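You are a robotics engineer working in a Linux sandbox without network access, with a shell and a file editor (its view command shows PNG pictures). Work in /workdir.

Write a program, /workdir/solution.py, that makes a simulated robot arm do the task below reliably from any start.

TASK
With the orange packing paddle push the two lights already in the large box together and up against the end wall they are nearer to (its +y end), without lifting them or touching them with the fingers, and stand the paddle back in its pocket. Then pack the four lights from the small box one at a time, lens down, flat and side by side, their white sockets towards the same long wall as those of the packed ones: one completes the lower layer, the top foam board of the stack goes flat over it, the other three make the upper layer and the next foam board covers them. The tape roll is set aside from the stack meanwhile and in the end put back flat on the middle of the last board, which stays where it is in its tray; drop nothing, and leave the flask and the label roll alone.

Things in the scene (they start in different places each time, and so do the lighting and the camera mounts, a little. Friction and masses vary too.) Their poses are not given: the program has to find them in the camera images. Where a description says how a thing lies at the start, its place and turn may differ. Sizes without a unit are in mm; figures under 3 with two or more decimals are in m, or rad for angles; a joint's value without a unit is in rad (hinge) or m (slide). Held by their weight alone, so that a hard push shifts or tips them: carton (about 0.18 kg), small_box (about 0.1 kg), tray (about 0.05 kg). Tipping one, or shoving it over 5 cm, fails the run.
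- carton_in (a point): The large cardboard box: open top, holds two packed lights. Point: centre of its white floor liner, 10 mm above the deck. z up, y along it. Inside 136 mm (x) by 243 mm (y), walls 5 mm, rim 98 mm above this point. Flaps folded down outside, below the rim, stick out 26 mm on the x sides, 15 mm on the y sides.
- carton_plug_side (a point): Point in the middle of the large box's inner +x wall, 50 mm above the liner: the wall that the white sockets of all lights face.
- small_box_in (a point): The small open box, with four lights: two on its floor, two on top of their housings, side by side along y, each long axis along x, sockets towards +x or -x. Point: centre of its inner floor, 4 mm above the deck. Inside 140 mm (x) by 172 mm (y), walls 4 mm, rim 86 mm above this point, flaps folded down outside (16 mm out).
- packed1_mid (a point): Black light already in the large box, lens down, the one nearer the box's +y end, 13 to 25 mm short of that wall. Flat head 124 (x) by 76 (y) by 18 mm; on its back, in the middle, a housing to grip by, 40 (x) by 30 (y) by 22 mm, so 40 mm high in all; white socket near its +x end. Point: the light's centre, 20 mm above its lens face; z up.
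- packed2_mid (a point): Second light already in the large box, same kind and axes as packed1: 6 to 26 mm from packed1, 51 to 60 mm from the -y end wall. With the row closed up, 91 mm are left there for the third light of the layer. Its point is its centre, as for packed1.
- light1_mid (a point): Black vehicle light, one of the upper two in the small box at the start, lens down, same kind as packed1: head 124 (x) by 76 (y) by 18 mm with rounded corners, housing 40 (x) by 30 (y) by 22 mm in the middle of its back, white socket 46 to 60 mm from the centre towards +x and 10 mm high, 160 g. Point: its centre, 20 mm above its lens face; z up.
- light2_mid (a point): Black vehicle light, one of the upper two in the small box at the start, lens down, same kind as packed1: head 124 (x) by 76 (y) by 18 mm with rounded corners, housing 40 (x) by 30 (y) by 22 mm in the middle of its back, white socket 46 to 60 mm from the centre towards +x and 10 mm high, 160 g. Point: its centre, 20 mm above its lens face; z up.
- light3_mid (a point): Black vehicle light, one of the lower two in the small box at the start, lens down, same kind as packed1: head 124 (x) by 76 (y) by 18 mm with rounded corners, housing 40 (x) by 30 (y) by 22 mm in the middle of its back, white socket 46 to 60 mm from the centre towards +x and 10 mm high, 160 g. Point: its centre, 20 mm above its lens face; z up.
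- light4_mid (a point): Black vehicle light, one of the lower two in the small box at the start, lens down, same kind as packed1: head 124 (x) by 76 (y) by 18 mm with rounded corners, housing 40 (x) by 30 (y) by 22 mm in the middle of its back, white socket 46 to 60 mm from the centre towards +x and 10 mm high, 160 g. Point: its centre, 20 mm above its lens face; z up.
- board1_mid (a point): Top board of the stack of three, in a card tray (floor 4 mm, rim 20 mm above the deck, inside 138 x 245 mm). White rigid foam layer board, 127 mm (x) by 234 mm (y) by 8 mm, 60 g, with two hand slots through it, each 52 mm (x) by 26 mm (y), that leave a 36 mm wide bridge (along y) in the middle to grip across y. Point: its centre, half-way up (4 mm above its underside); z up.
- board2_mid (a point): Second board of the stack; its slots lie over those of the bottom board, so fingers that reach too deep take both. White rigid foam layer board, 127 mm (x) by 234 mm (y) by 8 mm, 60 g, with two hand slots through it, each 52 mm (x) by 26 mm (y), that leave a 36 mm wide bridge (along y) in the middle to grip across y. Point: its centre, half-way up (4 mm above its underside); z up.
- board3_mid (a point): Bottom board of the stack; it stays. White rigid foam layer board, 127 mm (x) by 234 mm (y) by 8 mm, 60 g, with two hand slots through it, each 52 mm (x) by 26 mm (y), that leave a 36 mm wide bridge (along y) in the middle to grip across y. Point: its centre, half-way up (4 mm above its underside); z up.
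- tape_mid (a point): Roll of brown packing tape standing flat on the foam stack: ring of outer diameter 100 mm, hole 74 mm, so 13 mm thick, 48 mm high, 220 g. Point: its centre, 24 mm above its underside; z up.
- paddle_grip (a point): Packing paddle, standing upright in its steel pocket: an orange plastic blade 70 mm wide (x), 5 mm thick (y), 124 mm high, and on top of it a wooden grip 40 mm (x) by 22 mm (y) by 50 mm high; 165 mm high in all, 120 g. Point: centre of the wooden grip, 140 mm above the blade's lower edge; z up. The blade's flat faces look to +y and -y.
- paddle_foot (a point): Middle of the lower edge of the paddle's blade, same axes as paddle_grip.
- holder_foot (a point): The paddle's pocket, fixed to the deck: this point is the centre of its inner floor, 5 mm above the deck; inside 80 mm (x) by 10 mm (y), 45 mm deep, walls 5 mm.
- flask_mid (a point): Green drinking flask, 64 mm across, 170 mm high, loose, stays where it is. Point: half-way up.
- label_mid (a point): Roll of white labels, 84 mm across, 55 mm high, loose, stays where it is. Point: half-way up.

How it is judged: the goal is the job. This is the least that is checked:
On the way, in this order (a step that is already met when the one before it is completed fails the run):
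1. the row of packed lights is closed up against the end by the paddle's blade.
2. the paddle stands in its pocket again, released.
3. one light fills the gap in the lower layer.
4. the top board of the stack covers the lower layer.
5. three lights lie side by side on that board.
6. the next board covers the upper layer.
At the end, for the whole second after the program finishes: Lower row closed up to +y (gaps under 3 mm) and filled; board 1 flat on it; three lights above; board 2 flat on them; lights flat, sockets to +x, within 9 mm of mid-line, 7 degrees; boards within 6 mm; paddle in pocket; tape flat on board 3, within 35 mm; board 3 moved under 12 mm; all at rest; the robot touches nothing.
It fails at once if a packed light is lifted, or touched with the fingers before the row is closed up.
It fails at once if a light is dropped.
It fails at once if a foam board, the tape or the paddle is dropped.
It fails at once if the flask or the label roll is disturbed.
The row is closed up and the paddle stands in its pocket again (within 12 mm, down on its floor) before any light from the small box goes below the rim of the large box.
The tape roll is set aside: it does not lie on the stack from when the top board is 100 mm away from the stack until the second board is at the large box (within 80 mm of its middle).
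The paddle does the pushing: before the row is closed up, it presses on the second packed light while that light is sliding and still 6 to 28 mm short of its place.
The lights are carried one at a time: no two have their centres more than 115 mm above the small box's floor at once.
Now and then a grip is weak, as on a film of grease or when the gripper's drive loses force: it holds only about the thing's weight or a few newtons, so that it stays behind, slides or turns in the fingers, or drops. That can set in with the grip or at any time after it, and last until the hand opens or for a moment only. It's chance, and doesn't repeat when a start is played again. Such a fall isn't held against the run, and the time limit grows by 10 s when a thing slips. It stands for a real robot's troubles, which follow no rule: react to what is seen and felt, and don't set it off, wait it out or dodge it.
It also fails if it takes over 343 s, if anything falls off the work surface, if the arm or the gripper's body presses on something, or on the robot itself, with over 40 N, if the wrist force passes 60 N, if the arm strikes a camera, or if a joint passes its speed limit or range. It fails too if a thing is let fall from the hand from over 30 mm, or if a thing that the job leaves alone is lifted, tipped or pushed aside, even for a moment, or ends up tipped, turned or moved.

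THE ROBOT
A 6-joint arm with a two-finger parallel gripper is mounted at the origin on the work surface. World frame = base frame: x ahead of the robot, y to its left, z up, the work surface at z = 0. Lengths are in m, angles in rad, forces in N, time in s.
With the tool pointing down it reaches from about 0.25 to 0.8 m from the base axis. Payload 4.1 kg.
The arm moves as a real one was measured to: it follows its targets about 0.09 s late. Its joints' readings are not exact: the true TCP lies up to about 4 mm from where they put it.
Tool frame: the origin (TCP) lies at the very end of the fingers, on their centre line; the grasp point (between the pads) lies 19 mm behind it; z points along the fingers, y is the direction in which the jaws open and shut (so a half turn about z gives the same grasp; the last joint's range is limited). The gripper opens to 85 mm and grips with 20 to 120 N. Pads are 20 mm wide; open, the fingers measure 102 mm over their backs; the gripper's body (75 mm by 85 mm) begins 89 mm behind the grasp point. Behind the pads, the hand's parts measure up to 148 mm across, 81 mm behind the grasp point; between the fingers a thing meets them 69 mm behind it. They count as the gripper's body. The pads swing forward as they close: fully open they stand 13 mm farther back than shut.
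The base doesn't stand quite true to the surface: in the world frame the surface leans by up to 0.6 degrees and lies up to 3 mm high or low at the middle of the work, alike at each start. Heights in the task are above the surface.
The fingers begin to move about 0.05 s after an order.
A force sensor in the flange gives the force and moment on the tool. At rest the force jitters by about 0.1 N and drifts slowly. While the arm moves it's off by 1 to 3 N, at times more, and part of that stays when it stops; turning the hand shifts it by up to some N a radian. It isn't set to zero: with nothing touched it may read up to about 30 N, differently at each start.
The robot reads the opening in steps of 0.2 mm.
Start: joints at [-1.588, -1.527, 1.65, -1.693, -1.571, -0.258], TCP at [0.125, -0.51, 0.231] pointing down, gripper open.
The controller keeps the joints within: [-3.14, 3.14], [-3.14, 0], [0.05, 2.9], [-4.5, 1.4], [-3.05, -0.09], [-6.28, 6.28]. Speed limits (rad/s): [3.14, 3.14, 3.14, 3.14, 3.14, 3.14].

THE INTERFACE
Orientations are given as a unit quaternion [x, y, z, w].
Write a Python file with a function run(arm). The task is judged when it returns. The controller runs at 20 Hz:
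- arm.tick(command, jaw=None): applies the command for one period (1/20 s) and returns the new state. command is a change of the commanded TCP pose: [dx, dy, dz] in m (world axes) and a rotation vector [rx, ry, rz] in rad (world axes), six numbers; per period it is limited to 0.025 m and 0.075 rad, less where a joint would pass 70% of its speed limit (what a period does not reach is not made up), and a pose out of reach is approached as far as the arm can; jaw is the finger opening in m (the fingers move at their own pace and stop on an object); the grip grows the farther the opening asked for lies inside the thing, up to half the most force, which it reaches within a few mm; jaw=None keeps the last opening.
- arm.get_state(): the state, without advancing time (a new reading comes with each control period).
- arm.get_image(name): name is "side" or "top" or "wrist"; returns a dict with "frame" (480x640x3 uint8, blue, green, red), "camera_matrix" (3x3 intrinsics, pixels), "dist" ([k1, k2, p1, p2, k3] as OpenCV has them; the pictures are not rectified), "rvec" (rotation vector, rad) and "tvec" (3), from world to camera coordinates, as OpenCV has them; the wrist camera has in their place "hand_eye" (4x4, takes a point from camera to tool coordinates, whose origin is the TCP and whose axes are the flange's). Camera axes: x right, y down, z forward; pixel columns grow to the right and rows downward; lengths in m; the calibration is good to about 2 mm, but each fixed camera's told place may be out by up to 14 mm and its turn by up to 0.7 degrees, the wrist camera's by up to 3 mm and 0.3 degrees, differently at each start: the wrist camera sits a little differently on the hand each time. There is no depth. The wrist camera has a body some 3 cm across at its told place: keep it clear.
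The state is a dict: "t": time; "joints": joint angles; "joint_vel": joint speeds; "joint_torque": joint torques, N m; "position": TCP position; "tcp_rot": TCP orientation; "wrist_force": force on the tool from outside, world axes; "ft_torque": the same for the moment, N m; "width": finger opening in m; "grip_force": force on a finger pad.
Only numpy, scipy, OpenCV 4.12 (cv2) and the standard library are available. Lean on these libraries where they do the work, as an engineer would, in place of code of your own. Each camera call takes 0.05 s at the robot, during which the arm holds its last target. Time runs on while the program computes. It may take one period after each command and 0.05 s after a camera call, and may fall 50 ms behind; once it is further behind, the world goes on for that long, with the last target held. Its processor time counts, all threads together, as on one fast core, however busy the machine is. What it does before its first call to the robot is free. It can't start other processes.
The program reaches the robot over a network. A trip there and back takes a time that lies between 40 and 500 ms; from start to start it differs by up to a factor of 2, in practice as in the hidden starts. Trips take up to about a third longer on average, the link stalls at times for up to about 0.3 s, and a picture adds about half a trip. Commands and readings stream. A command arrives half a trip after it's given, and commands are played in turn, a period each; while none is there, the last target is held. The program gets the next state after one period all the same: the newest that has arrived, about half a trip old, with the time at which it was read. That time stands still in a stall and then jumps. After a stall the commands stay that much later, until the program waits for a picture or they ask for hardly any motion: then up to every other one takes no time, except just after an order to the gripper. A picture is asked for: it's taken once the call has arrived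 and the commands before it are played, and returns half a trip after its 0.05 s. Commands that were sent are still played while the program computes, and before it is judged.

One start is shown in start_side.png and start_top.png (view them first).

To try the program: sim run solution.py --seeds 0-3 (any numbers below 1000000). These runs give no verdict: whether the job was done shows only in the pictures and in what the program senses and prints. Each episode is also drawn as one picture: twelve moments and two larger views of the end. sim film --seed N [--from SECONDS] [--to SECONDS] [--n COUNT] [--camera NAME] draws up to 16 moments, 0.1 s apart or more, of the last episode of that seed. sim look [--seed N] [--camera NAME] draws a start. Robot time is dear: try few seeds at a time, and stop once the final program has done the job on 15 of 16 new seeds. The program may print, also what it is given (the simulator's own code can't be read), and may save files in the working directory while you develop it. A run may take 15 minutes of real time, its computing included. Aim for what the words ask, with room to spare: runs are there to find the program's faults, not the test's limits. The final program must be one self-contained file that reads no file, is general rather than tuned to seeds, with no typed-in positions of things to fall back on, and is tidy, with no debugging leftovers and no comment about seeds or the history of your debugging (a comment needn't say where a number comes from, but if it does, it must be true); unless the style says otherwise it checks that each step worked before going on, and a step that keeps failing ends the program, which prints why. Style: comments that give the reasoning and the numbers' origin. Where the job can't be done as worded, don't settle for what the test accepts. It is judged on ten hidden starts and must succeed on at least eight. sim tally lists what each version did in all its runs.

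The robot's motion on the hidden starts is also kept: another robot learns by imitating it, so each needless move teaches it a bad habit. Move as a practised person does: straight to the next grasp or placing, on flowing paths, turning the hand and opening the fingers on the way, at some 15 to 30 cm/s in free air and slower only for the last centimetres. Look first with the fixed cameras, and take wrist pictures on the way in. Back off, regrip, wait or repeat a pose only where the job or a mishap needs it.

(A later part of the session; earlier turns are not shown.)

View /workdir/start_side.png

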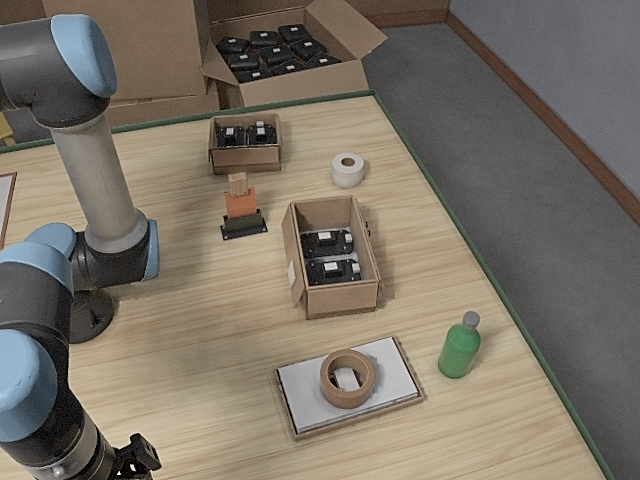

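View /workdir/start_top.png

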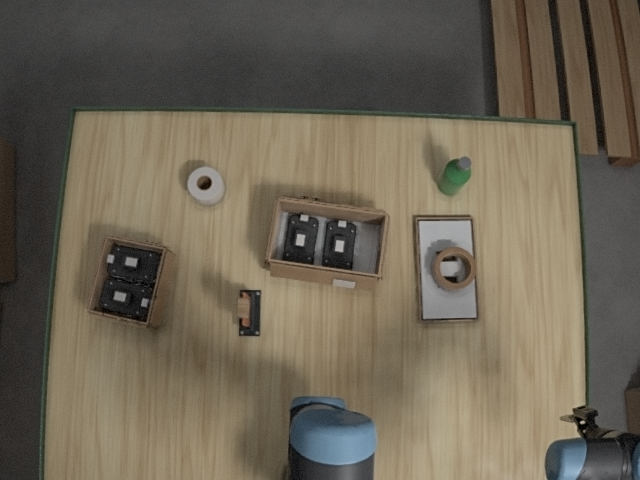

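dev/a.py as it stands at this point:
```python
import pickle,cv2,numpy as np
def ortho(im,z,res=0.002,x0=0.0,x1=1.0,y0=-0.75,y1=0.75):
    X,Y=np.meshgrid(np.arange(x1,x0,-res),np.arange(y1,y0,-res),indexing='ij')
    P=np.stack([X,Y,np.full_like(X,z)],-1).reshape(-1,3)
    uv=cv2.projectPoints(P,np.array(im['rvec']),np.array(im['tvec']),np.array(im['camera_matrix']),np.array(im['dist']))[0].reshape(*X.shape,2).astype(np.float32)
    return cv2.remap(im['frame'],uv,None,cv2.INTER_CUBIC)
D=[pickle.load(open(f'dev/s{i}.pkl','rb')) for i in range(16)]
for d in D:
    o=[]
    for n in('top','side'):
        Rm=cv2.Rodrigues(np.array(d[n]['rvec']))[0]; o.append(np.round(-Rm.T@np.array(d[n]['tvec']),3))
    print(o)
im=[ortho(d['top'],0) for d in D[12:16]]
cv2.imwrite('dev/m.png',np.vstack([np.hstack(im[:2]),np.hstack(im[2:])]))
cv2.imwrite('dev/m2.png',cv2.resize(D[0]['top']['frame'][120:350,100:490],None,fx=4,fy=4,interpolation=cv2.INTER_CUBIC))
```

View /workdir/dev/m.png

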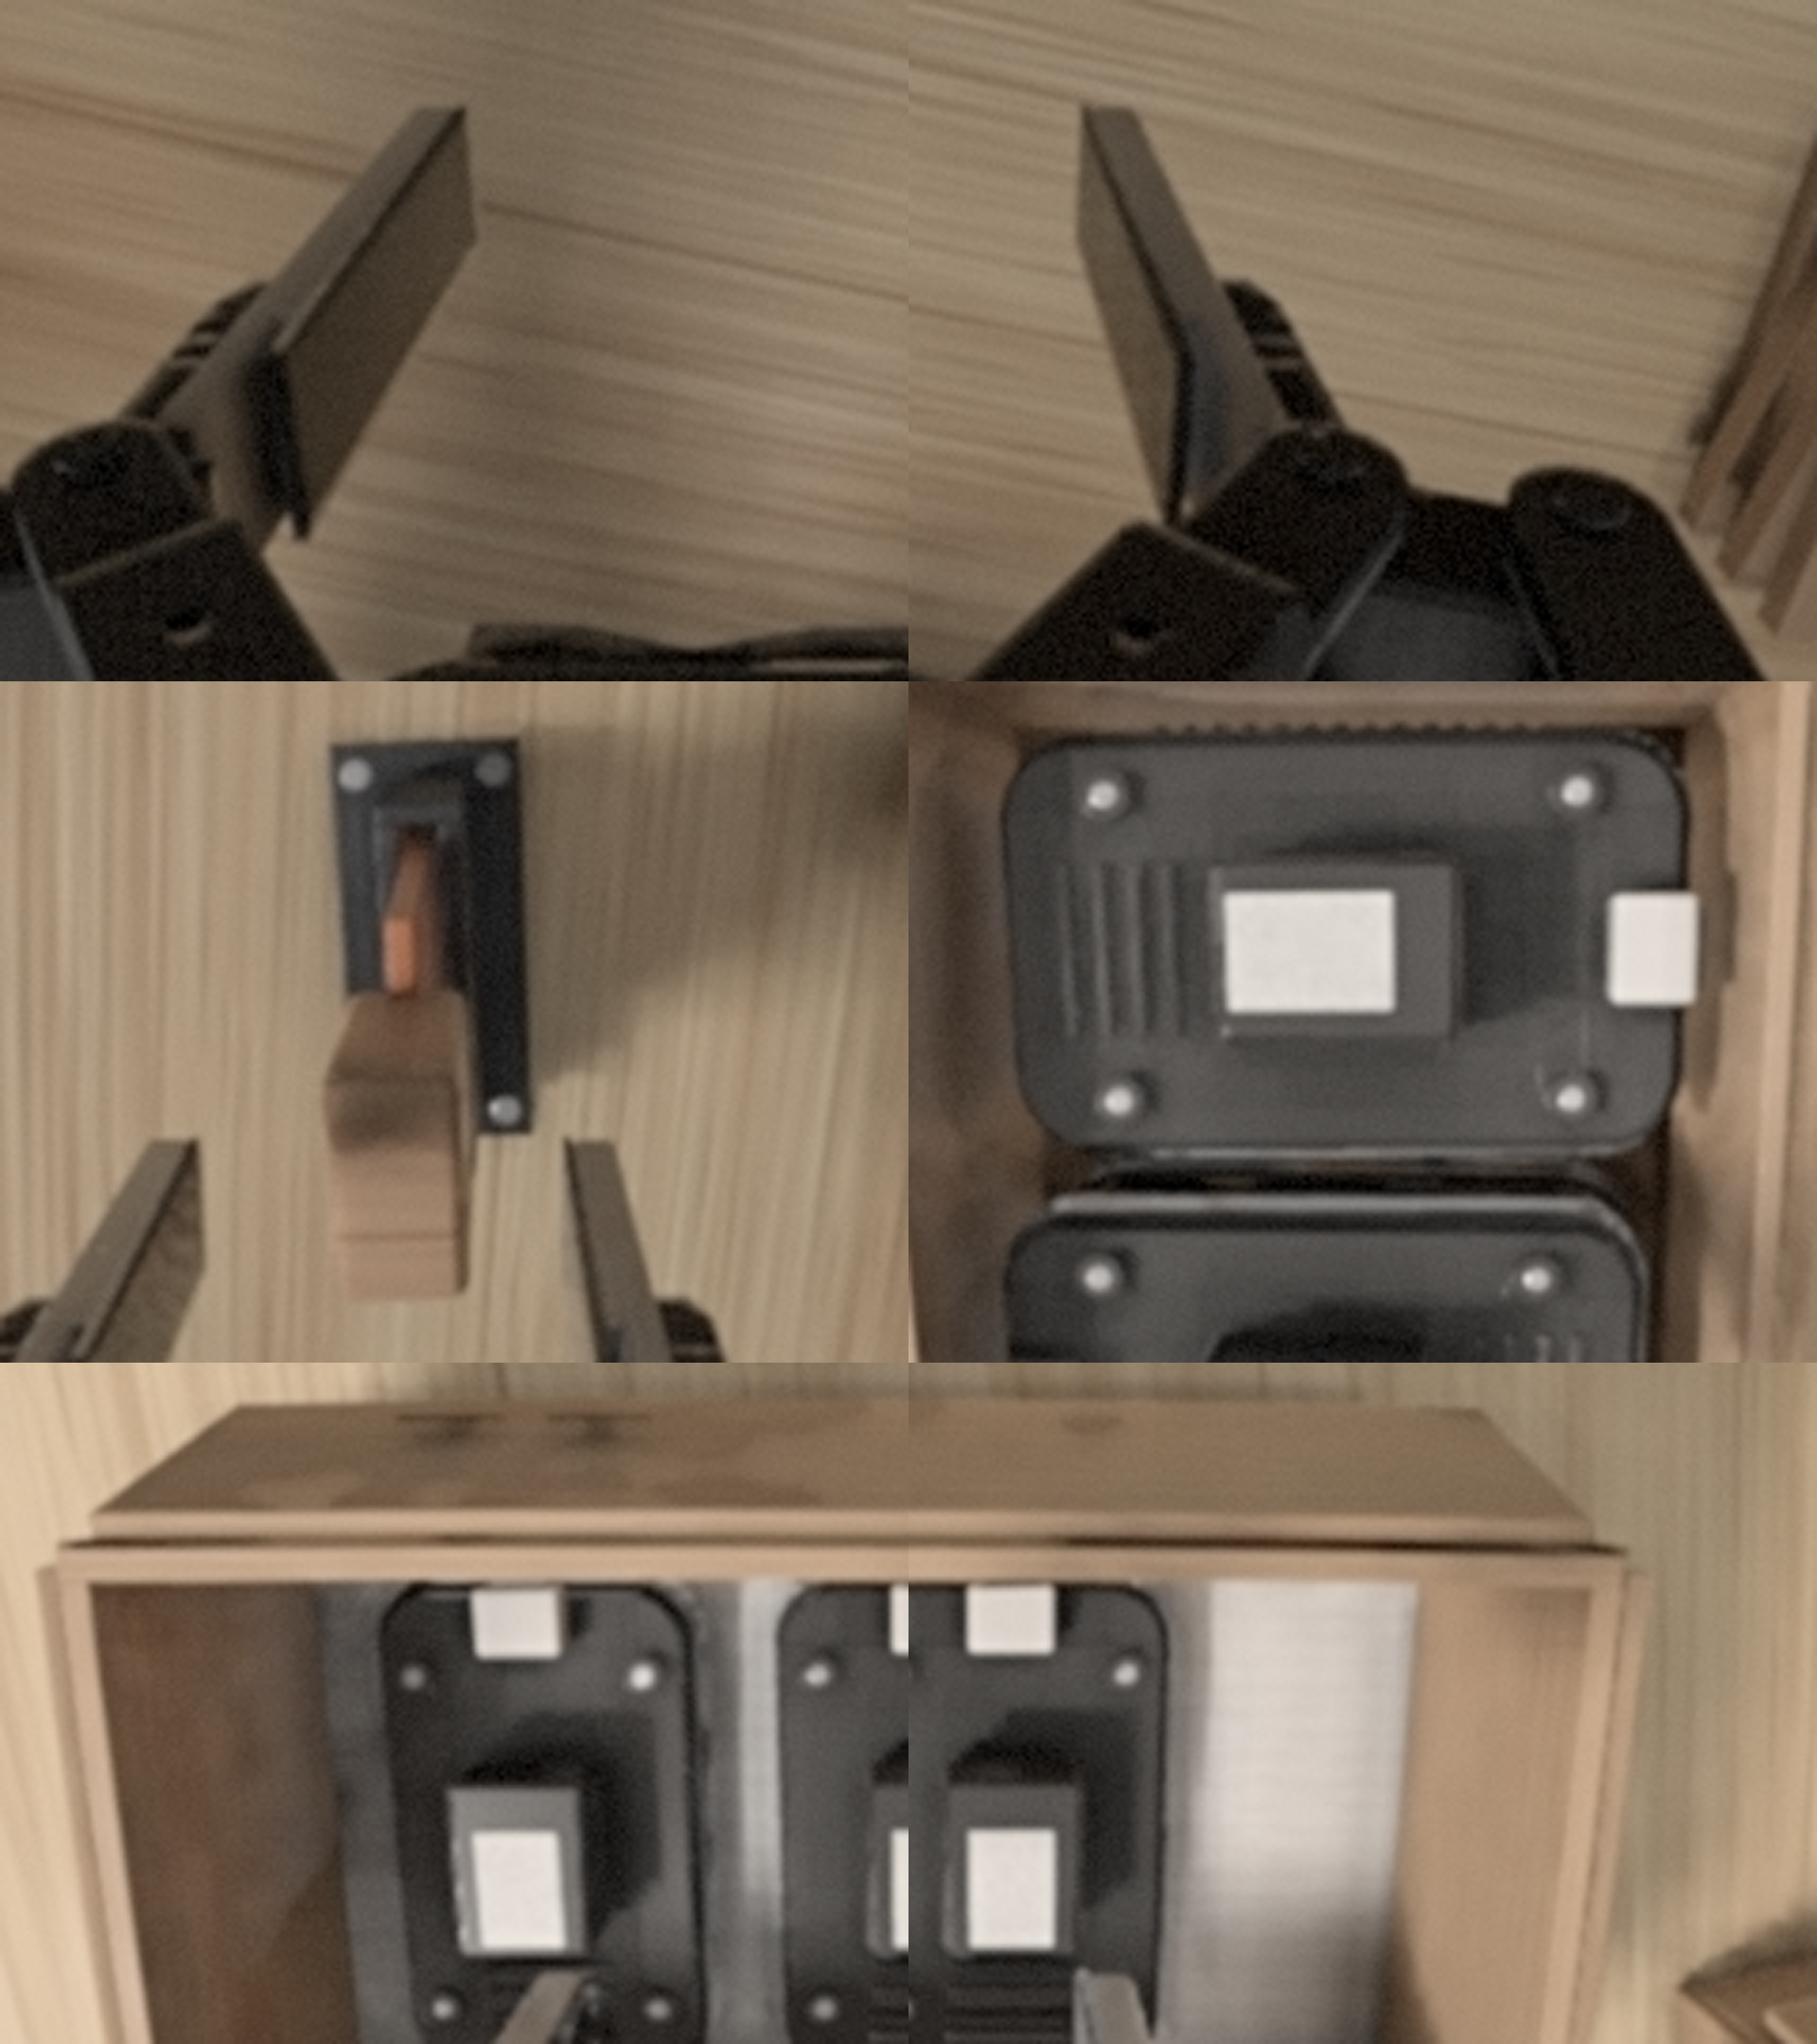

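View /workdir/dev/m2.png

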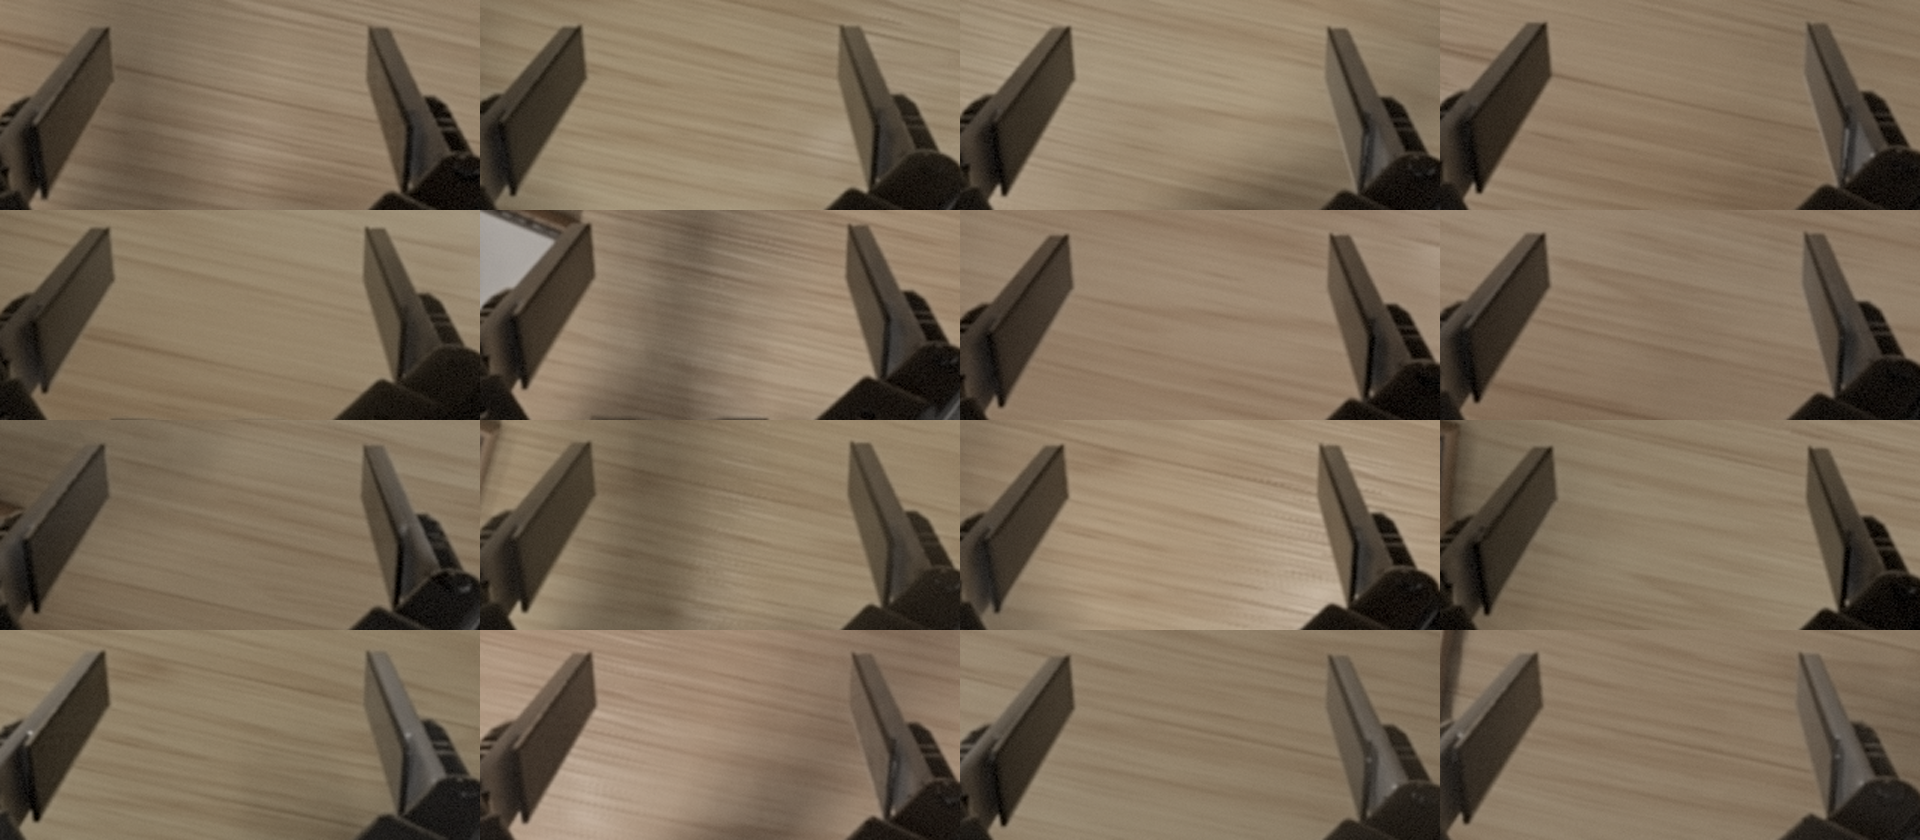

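```bash
cd /workdir; cat > dev/vis.py <<'E'
import cv2
import numpy as np
from scipy.optimize import least_squares
from scipy.spatial.transform import Rotation

MM = 1e-3
DEG = np.pi / 180
GREY, WARM, RED = range(3)

def pose(x=0.0, y=0.0, z=0.0, yaw=0.0):
    c, s = np.cos(yaw), np.sin(yaw)
    return np.array([[c, -s, 0, x], [s, c, 0, y], [0, 0, 1, z], [0, 0, 0, 1.0]])

def rigid(shift, rotvec):
    T = np.eye(4)
    T[:3, :3] = cv2.Rodrigues(np.asarray(rotvec, float))[0]
    T[:3, 3] = shift
    return T
inv = np.linalg.inv
def apply(T, points):
    return np.asarray(points, float) @ T[:3, :3].T + T[:3, 3]
def yaw_of(T):
    return np.arctan2(T[1, 0], T[0, 0])

def line(a, b, inward, channel, sign, step=3.0):
    a, b = np.array(a, float), np.array(b, float)
    length = np.linalg.norm(b - a)
    n = max(2, round(length / step))
    points = a + np.outer((np.arange(n) + 0.5) / n, b - a)
    return np.c_[points * MM, np.tile([*(b - a) / length, *inward, channel, sign], (n, 1))]

def rectangle(size, z, channel, sign, centre=(0, 0), corner=1.5, step=3.0):
    (hx, hy), (cx, cy) = np.divide(size, 2), centre
    sides = []
    for s in (-1, 1):
        sides += [line((cx + s * hx, cy - hy + corner, z), (cx + s * hx, cy + hy - corner, z), (-s, 0, 0), channel, sign, step),
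                  line((cx - hx + corner, cy + s * hy, z), (cx + hx - corner, cy + s * hy, z), (0, -s, 0), channel, sign, step)]
    return np.vstack(sides)

def circle(diameter, z, channel, sign, centre=(0, 0), n=8):
    a = np.arange(n) * 2 * np.pi / n
    out = np.c_[np.cos(a), np.sin(a), np.zeros(n)]
    return np.c_[(out * diameter / 2 + [*centre, z]) * MM, np.cross([0, 0, 1], out), -out, np.tile([channel, sign], (n, 1))]

class View:
    def __init__(self, shot, camera):
        self.frame = shot["frame"]
        self.K, self.dist = np.array(shot["camera_matrix"], float), np.array(shot["dist"], float)
        self.camera = camera
        b, g, r = cv2.split(cv2.GaussianBlur(self.frame.astype(np.float32), (0, 0), 0.6))
        grey = (b + g + r) / 3
        self.maps = cv2.merge([grey, 300 * (r - b) / (grey + 30), 500 * (r - g) / (grey + 30)])
        self.blocked = np.zeros(grey.shape, np.uint8)

    def project(self, points):
        local = apply(inv(self.camera), points)
        return cv2.projectPoints(local, np.zeros(3), np.zeros(3), self.K, self.dist)[0][:, 0]

    def sample(self, uv, image=None):
        image = self.maps if image is None else image
        return cv2.remap(image, uv.astype(np.float32), None, cv2.INTER_LINEAR, borderMode=cv2.BORDER_REPLICATE)

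    def plan(self, T, size, res):
        w, h = round(size[0] / res), round(size[1] / res)
        to_plane = np.array([[res, 0, -res * (w - 1) / 2], [0, res, -res * (h - 1) / 2], [0, 0, 1]])
        H = (inv(self.camera) @ T)[:3, [0, 1, 3]] @ to_plane
        uv = cv2.initUndistortRectifyMap(self.K, self.dist, inv(H), np.eye(3), (w, h), cv2.CV_32FC2)[0]
        return uv

    def edges(self, model, T):
        p = apply(T, model[:, :3])
        uv = self.project(p)
        along = self.project(p + model[:, 3:6] @ T[:3, :3].T * MM) - uv
        inward = self.project(p + model[:, 6:9] @ T[:3, :3].T * MM) - uv
        normal = along[:, ::-1] * [1, -1] / np.linalg.norm(along, axis=1, keepdims=True)
        normal *= np.sign(np.sum(normal * inward, axis=1, keepdims=True))
        return uv, normal

    def measure(self, model, T, reach):
        uv, normal = self.edges(model, T)
        steps = np.arange(-reach - 1, reach + 1.01, 0.5)
        profile = self.sample(uv[:, None] + steps[:, None] * normal[:, None])
        rows = np.arange(len(model))
        profile = profile[rows, :, model[:, 9].astype(int)]
        slope = (profile[:, 2:] - profile[:, :-2]) * model[:, 10:]
        slope = cv2.blur(slope, (3, 1))
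        steps = steps[1:-1]
        peak = (slope[:, 1:-1] >= slope[:, :-2]) & (slope[:, 1:-1] >= slope[:, 2:])
        k = 1 + np.argmax(peak * slope[:, 1:-1] * np.exp(-0.5 * (steps[1:-1] / reach) ** 2), axis=1)
        a, b, c = slope[rows, k - 1], slope[rows, k], slope[rows, k + 1]
        offset = steps[k] + 0.25 * np.clip((a - c) / np.minimum(a - 2 * b + c, -1e-6), -1, 1)
        return uv + offset[:, None] * normal, normal, b * peak[rows, k - 1], offset

def tool_pose(s):
    return rigid(s['position'], Rotation.from_quat(s['tcp_rot']).as_rotvec())

def fit(view, model, T, sigma, reaches=(5, 3, 2)):
    sigma = np.array(sigma); step=np.zeros(6)
    moved = lambda d: T @ rigid(d[:3]*sigma[:3], d[3:]*sigma[3:])
    for reach in reaches:
        uv, n, st, off = view.measure(model, moved(step), reach)
        w = np.clip(st/8,0,1)
        def res(d):
            e = np.sum((view.project(apply(moved(d), model[:,:3]))-uv)*n,1)
            return np.r_[w*e/np.sqrt(1+(e/(reach/4))**2)**.75/0.6, d]
        step = least_squares(res, step, method='lm').x
    uv, n, st, off = view.measure(model, moved(step), 2)
    return moved(step), step*sigma, off, st

def draw(view, items, k=4, box=None):
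    im=cv2.resize(view.frame,None,fx=k,fy=k,interpolation=cv2.INTER_CUBIC)
    for m,T in items:
        for p in view.project(apply(T,m[:,:3])): cv2.circle(im,tuple(np.round((p+.5)*k-.5).astype(int)),1,(0,0,255),-1)
    return im if box is None else im[box[1]*k:box[3]*k,box[0]*k:box[2]*k]
E
cat > dev/c1.py <<'E'
import sys; sys.path.insert(0,'dev')
from vis import *; import pickle
np.set_printoptions(precision=2,suppress=True,linewidth=200)
D=[pickle.load(open(f'dev/s{i}.pkl','rb')) for i in range(16)]
def fingers(w,hx=11,th=6.5,tip=-13.2):
    L=[]
    for s in(-1,1):
        i,o=s*w/2,s*(w/2+th)
        L+=[line((hx,i+s*1,tip),(hx,o-s*1,tip),(-1,0,0),GREY,-1,0.7), line((hx,o,tip-1),(hx,o,tip-17),(0,-s,0),GREY,-1,1.5),
            line((hx-1,i,tip),(-hx+1,i,tip),(0,s,0),GREY,-1,1.5), line((-hx,i,tip-1),(-hx,i,tip-33),(0,s,0),GREY,-1,2)]
    return L
import itertools
for par in [dict(),dict(hx=10.5),dict(th=6),dict(hx=11,th=6.3,tip=-12.5)]:
  L=fingers(85.47,**par); m=np.vstack(L); idx=np.cumsum([0]+[len(l) for l in L]); A=[];O=[]
  for d in D:
    v=View(d['wrist'],np.array(d['wrist']['hand_eye']))
    T0=pose(z=-0.1885,x=0.0788); mm=m.copy(); mm[:,:3]=apply(inv(T0),m[:,:3])
    T,st,off,s=fit(v,mm,T0,[2e-3]*3+[.15*DEG]*3,(9,5,3,2))
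    tipc=apply(T@inv(T0),[0,0,-.013])-[0,0,-.013]
    A.append(np.r_[tipc*1e3,st[3:]/DEG]);O.append([np.median(off[idx[i]:idx[i+1]]) for i in range(8)])
    if not par: print(A[-1],np.array(O[-1]),np.std(off))
  print(par,np.mean(A,0),np.std(A,0),np.mean(O,0))
cv2.imwrite('dev/m.png',draw(v,[(mm,T)],5,(130,270,450,410)))
E
python3 dev/c1.py
```

View /workdir/dev/m.png

```text
[-3.31  0.86 -2.87  0.12 -0.07 -0.18] [-0.1   0.23  0.25 -1.91 -0.09 -0.09 -0.1  -0.11] 1.0716687383510728
[-3.13 -1.78 -2.38  0.17 -0.08 -0.16] [ 0.08  0.05  0.04 -2.25  0.02 -0.02 -0.48  1.17] 0.9903602687558453
[-4.09  0.73 -1.19 -0.   -0.07  0.05] [-0.3   0.08  0.05 -1.89  0.11 -0.07 -0.23 -2.25] 0.9965350538518171
[-1.62  0.21 -3.12  0.02 -0.05  0.01] [-0.12  0.03  0.06 -2.    0.05 -0.01 -0.03 -2.25] 1.071369566495057
[-1.31  0.16  0.49  0.07 -0.03 -0.06] [-0.13  0.09  0.07 -2.25  0.04 -0.04 -0.19  1.63] 1.1150020726185308
[ 3.3   0.8  -0.11 -0.07  0.04  0.08] [-0.01 -1.75 -0.08  0.07 -0.39 -2.25  0.01 -0.04] 0.9717035428412345
[-2.16  1.06 -3.81  0.08 -0.07 -0.11] [-0.06  0.13  0.11 -2.25  0.   -0.09 -0.22  1.6 ] 1.0981025831409594
[-2.07 -0.55 -2.43  0.05 -0.06 -0.02] [-0.08  0.04  0.07 -1.75  0.01 -0.1  -0.08 -2.  ] 0.9947029099529384
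[ 0.7  -0.99 -2.27 -0.07 -0.    0.07] [ 0.24 -0.46 -0.02  0.04 -0.1  -2.25  0.14 -0.05] 0.9610913483001942
[-1.8   1.42 -2.33  0.08 -0.05 -0.07] [-0.23  0.15  0.15 -2.    0.12 -0.1  -0.28  1.6 ] 1.0912324274981935
[-3.61 -1.74 -0.39  0.16 -0.07 -0.14] [-0.06  0.12  0.11 -2.25 -0.06 -0.03 -0.39  1.32] 1.0594379852832752
[-4.19  1.14 -0.66 -0.05 -0.09  0.07] [-0.08 -0.05 -0.09 -1.73  0.17  0.08 -0.09  1.61] 1.0225332996629668
[ 2.1  -0.24 -3.24  0.08  0.01 -0.01] [-1.07 -0.28  0.09 -0.02 -1.02 -1.75  0.04  0.04] 0.8528212997992711
[-1.92  1.81 -2.79 -0.02 -0.05 -0.01] [-0.01  0.02  0.02 -2.25  0.07 -0.06 -0.05 -2.25] 1.068445241595087
[-3.02  0.97 -2.37  0.12 -0.07 -0.2 ] [ 0.    0.16  0.13 -2.13 -0.21 -0.04 -0.47  1.41] 1.057259450047958
[-1.47 -2.33 -4.12  0.13 -0.06 -0.07] [-0.15  0.22  0.09 -2.25  0.04  0.11 -0.57  1.15] 1.0334236094529352
{} [-1.72  0.1  -2.1   0.05 -0.05 -0.05] [2.06 1.21 1.31 0.08 0.03 0.09] [-0.13 -0.08  0.07 -1.68 -0.08 -0.42 -0.19  0.16]
{'hx': 10.5} [-1.39  0.11 -2.14  0.07 -0.05 -0.05] [1.72 1.21 1.33 0.08 0.03 0.09] [-0.28 -0.21  0.07 -1.55 -0.28 -0.14 -0.24  0.84]
{'th': 6} [-1.22  0.31 -2.96  0.03 -0.06 -0.03] [1.82 1.2  1.48 0.06 0.04 0.07] [ 0.28 -0.38 -0.07 -1.65 -0.11 -0.07 -0.88  0.7 ]
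{'hx': 11, 'th': 6.3, 'tip': -12.5} [-1.54  0.17 -3.11  0.05 -0.06 -0.04] [1.98 1.2  1.34 0.07 0.04 0.08] [ 0.05 -0.21  0.   -1.65  0.   -0.35 -0.43  0.6 ]
```

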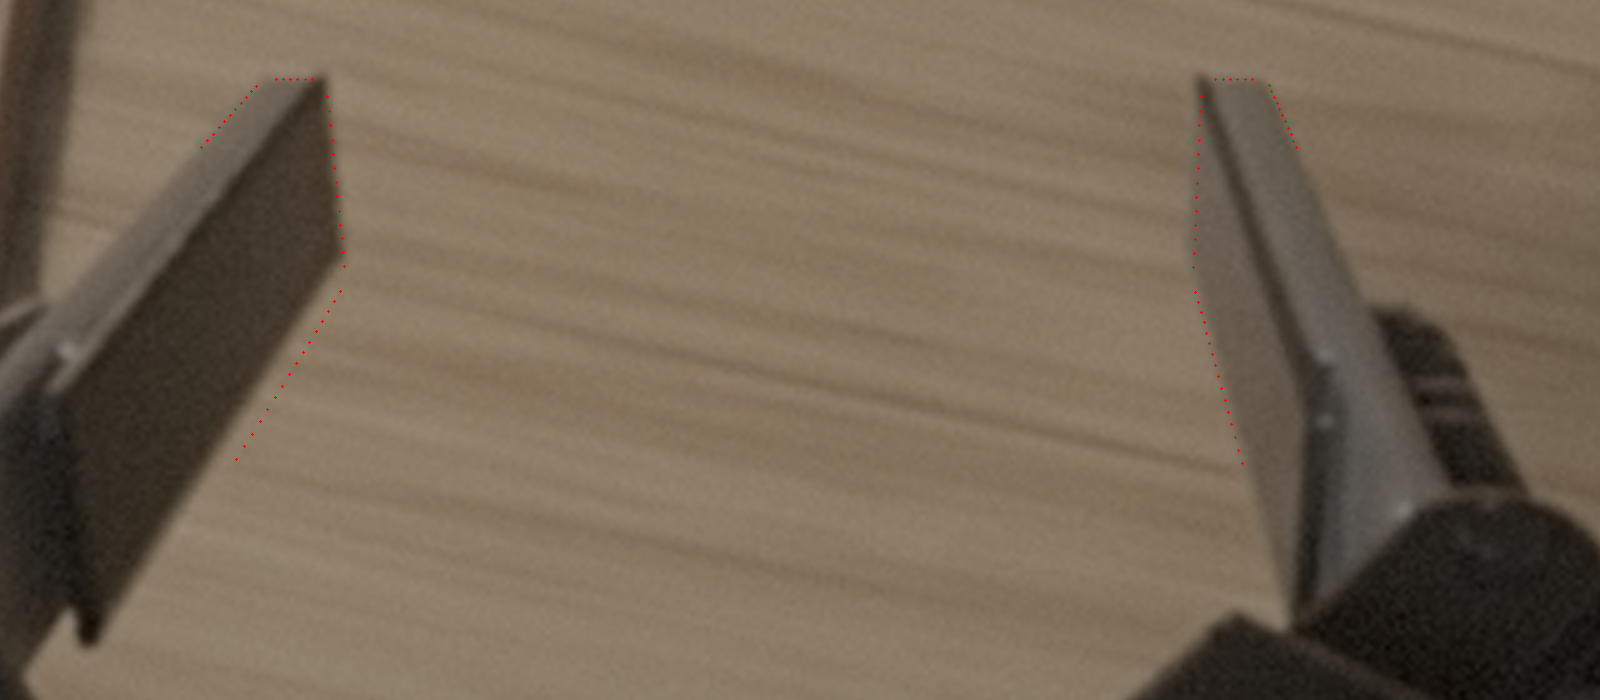

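```bash
cd /workdir; cat > dev/c1.py <<'E'
import sys; sys.path.insert(0,'dev')
from vis import *; import pickle
np.set_printoptions(precision=2,suppress=True,linewidth=200)
D=[pickle.load(open(f'dev/s{i}.pkl','rb')) for i in range(16)]
def fingers(w,hx=11,th=6.5,tip=-13.2,dw=0):
    L=[]
    for s in(-1,1):
        i,o=s*(w+dw)/2,s*((w+dw)/2+th)
        L+=[line((hx,i+s*1,tip),(hx,o-s*1,tip),(-1,0,0),GREY,-1,0.7), line((hx,o,tip-1),(hx,o,tip-17),(0,-s,0),GREY,-1,1.5),
            line((hx-1,i,tip),(-hx+1,i,tip),(0,s,0),GREY,-1,1.5), line((-hx,i,tip-1),(-hx,i,tip-33),(0,s,0),GREY,-1,2)]
    return L
import itertools
for j,par in enumerate([dict(hx=9.5),dict(hx=9.),dict(hx=10),dict(hx=9.5,th=6.2),dict(hx=9.5,th=6.8),dict(hx=9.3,th=6.4,dw=.5)]):
  L=fingers(85.47,**par); m=np.vstack(L); idx=np.cumsum([0]+[len(l) for l in L]); A=[];O=[]
  for d in D:
    v=View(d['wrist'],np.array(d['wrist']['hand_eye']))
    T0=pose(z=-0.1885,x=0.0788); mm=m.copy(); mm[:,:3]=apply(inv(T0),m[:,:3])
    T,st,off,s=fit(v,mm,T0,[2e-3]*3+[.15*DEG]*3,(9,5,3,2))
    tipc=apply(T@inv(T0),[0,0,-.013])-[0,0,-.013]
    A.append(np.r_[tipc*1e3,st[3:]/DEG]);O.append([np.median(off[idx[i]:idx[i+1]]) for i in range(8)])
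    if j==0: print(A[-1],np.array(O[-1]),np.std(off))
  print(par,np.mean(A,0),np.std(A,0),np.mean(O,0))
cv2.imwrite('dev/m.png',draw(v,[(mm,T)],5,(130,270,450,410)))
E
python3 dev/c1.py
cat > dev/c2.py <<'E'
import sys; sys.path.insert(0,'dev')
from vis import *; import pickle
log,pics=pickle.load(open('dev/p1.pkl','rb'))
V={p[0]:View(p[1],tool_pose(p[3])@np.array(p[1]['hand_eye'])) for p in pics}
def pl(n,T,size=(.16,.12),res=.0002):
    v=V[n]; im=cv2.remap(v.frame,v.plan(T,size,res),None,cv2.INTER_CUBIC)[::-1].copy()
    h,w=im.shape[:2]
    for k in range(-10,11):
        cv2.line(im,(w//2+k*50,0),(w//2+k*50,h),(0,160,0) if k else (0,0,255),1) if k%2==0 else 0; cv2.line(im,(0,h//2+k*50),(w,h//2+k*50),(0,160,0) if k else (0,0,255),1) if k%2==0 else 0
    return im
a=[pl('cart2',pose(.645,.013,z,-.1)) for z in(.028,.05)]
b=[pl('pad3',pose(.43,-.018,z,.08)) for z in(.005,.05)]
c=[pl('box1',pose(.43,-.018,z,.08)) for z in(.005,.05)]
cv2.imwrite('dev/m2.png',np.vstack([np.hstack(a),np.hstack(b),np.hstack(c)]))
E
python3 dev/c2.py
```

View /workdir/dev/m2.png

```text
[-1.71  0.8  -3.01  0.08 -0.07 -0.13] [ 0.07  0.51  0.07  0.09 -0.09 -0.13 -0.11  0.01] 0.22612712847349092
[-1.71 -1.94 -2.09  0.05 -0.06 -0.09] [ 0.33  0.28 -0.    0.16 -0.09 -0.48 -0.11 -0.07] 0.2739218539811039
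[-2.48  0.74 -1.28 -0.01 -0.09  0.07] [-0.13  0.26  0.    0.24  0.18  0.05 -0.35  0.15] 0.2185337504944858
[-0.04  0.29 -3.28  0.09 -0.03 -0.03] [-0.18 -0.06  0.07 -0.04  0.13  0.27 -0.41  0.28] 0.3160957245663478
[ 0.23  0.1   0.48 -0.01 -0.03 -0.02] [ 0.04  0.31 -0.01  0.24 -0.   -0.14 -0.1  -0.01] 0.19307075458109996
[ 1.78  0.82 -0.25 -0.08  0.01  0.14] [-1.7  -2.25 -0.09  0.09  0.22 -0.09 -0.07 -0.02] 0.7608254762109826
[-0.58  0.98 -3.88  0.01 -0.08 -0.06] [ 0.21  0.42 -0.05  0.56 -0.02 -0.17 -0.15 -0.01] 0.29124513630995436
[-0.49 -0.52 -2.55  0.04 -0.06 -0.02] [-0.03  0.11  0.04  0.08  0.07  0.04 -0.28  0.18] 0.2619704123462619
[-0.89 -0.97 -2.59 -0.09 -0.05  0.12] [ 0.31  0.3  -0.12  0.11  0.11 -0.02  0.03 -0.03] 0.323703962910876
[-0.28  1.32 -2.27 -0.02 -0.02 -0.01] [-0.03  0.4   0.03  0.13  0.04 -0.31 -0.11 -0.07] 0.23091622868004333
[-2.09 -1.86 -0.34  0.05 -0.06 -0.08] [ 0.17  0.43 -0.02  0.12 -0.15 -0.28 -0.18 -0.02] 0.25109346888729134
[-2.66  1.07 -0.69 -0.15 -0.08  0.11] [ 0.08  0.14 -0.16  0.43  0.08 -0.09  0.02 -0.01] 0.21597129750618738
[ 0.63 -0.21 -3.4   0.07 -0.02 -0.04] [ 0.07  0.42  0.03  0.03 -0.08 -0.59 -0.09 -0.08] 0.4635898577473794
[-0.33  1.86 -2.92 -0.01 -0.04 -0.02] [ 0.03  0.1   0.    0.06  0.14  0.08 -0.32  0.24] 0.32517768653746876
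[-1.55  0.84 -2.2   0.02 -0.05 -0.14] [ 0.21  0.51  0.04  0.12 -0.29 -0.36 -0.17 -0.05] 0.3383688358978814
[ 0.02 -2.5  -3.91  0.03 -0.04 -0.01] [ 0.17  0.54 -0.    0.17 -0.02 -0.25 -0.26 -0.1 ] 0.43028890078694254
{'hx': 9.5} [-0.76  0.05 -2.14  0.01 -0.05 -0.01] [1.17 1.24 1.31 0.06 0.03 0.08] [-0.02  0.15 -0.01  0.16  0.01 -0.15 -0.17  0.02]
{'hx': 9.0} [-0.61  0.02 -1.75  0.04  0.02 -0.06] [1.1  1.26 1.27 0.04 0.02 0.05] [-0.38 -0.22  0.16 -0.57 -0.28 -0.54  0.03 -0.37]
{'hx': 10} [-1.07  0.1  -2.18  0.05 -0.06 -0.03] [1.37 1.23 1.31 0.07 0.02 0.09] [-0.13  0.19  0.03  0.65 -0.12  0.14 -0.24  0.38]
{'hx': 9.5, 'th': 6.2} [-0.66  0.06 -2.25 -0.   -0.04  0.  ] [1.14 1.25 1.3  0.07 0.03 0.08] [ 0.12 -0.15 -0.06  0.04  0.07 -0.62 -0.22 -0.04]
{'hx': 9.5, 'th': 6.8} [-0.88 -0.   -1.95  0.01 -0.05 -0.02] [1.17 1.24 1.3  0.06 0.02 0.08] [-0.02  0.53 -0.    0.2  -0.05  0.2   0.01  0.2 ]
{'hx': 9.3, 'th': 6.4, 'dw': 0.5} [-1.14 -0.06 -0.94  0.03  0.01 -0.04] [1.14 1.26 1.31 0.06 0.02 0.07] [-0.14 -0.2   0.07 -0.21 -0.12 -0.61 -0.08 -0.18]
```

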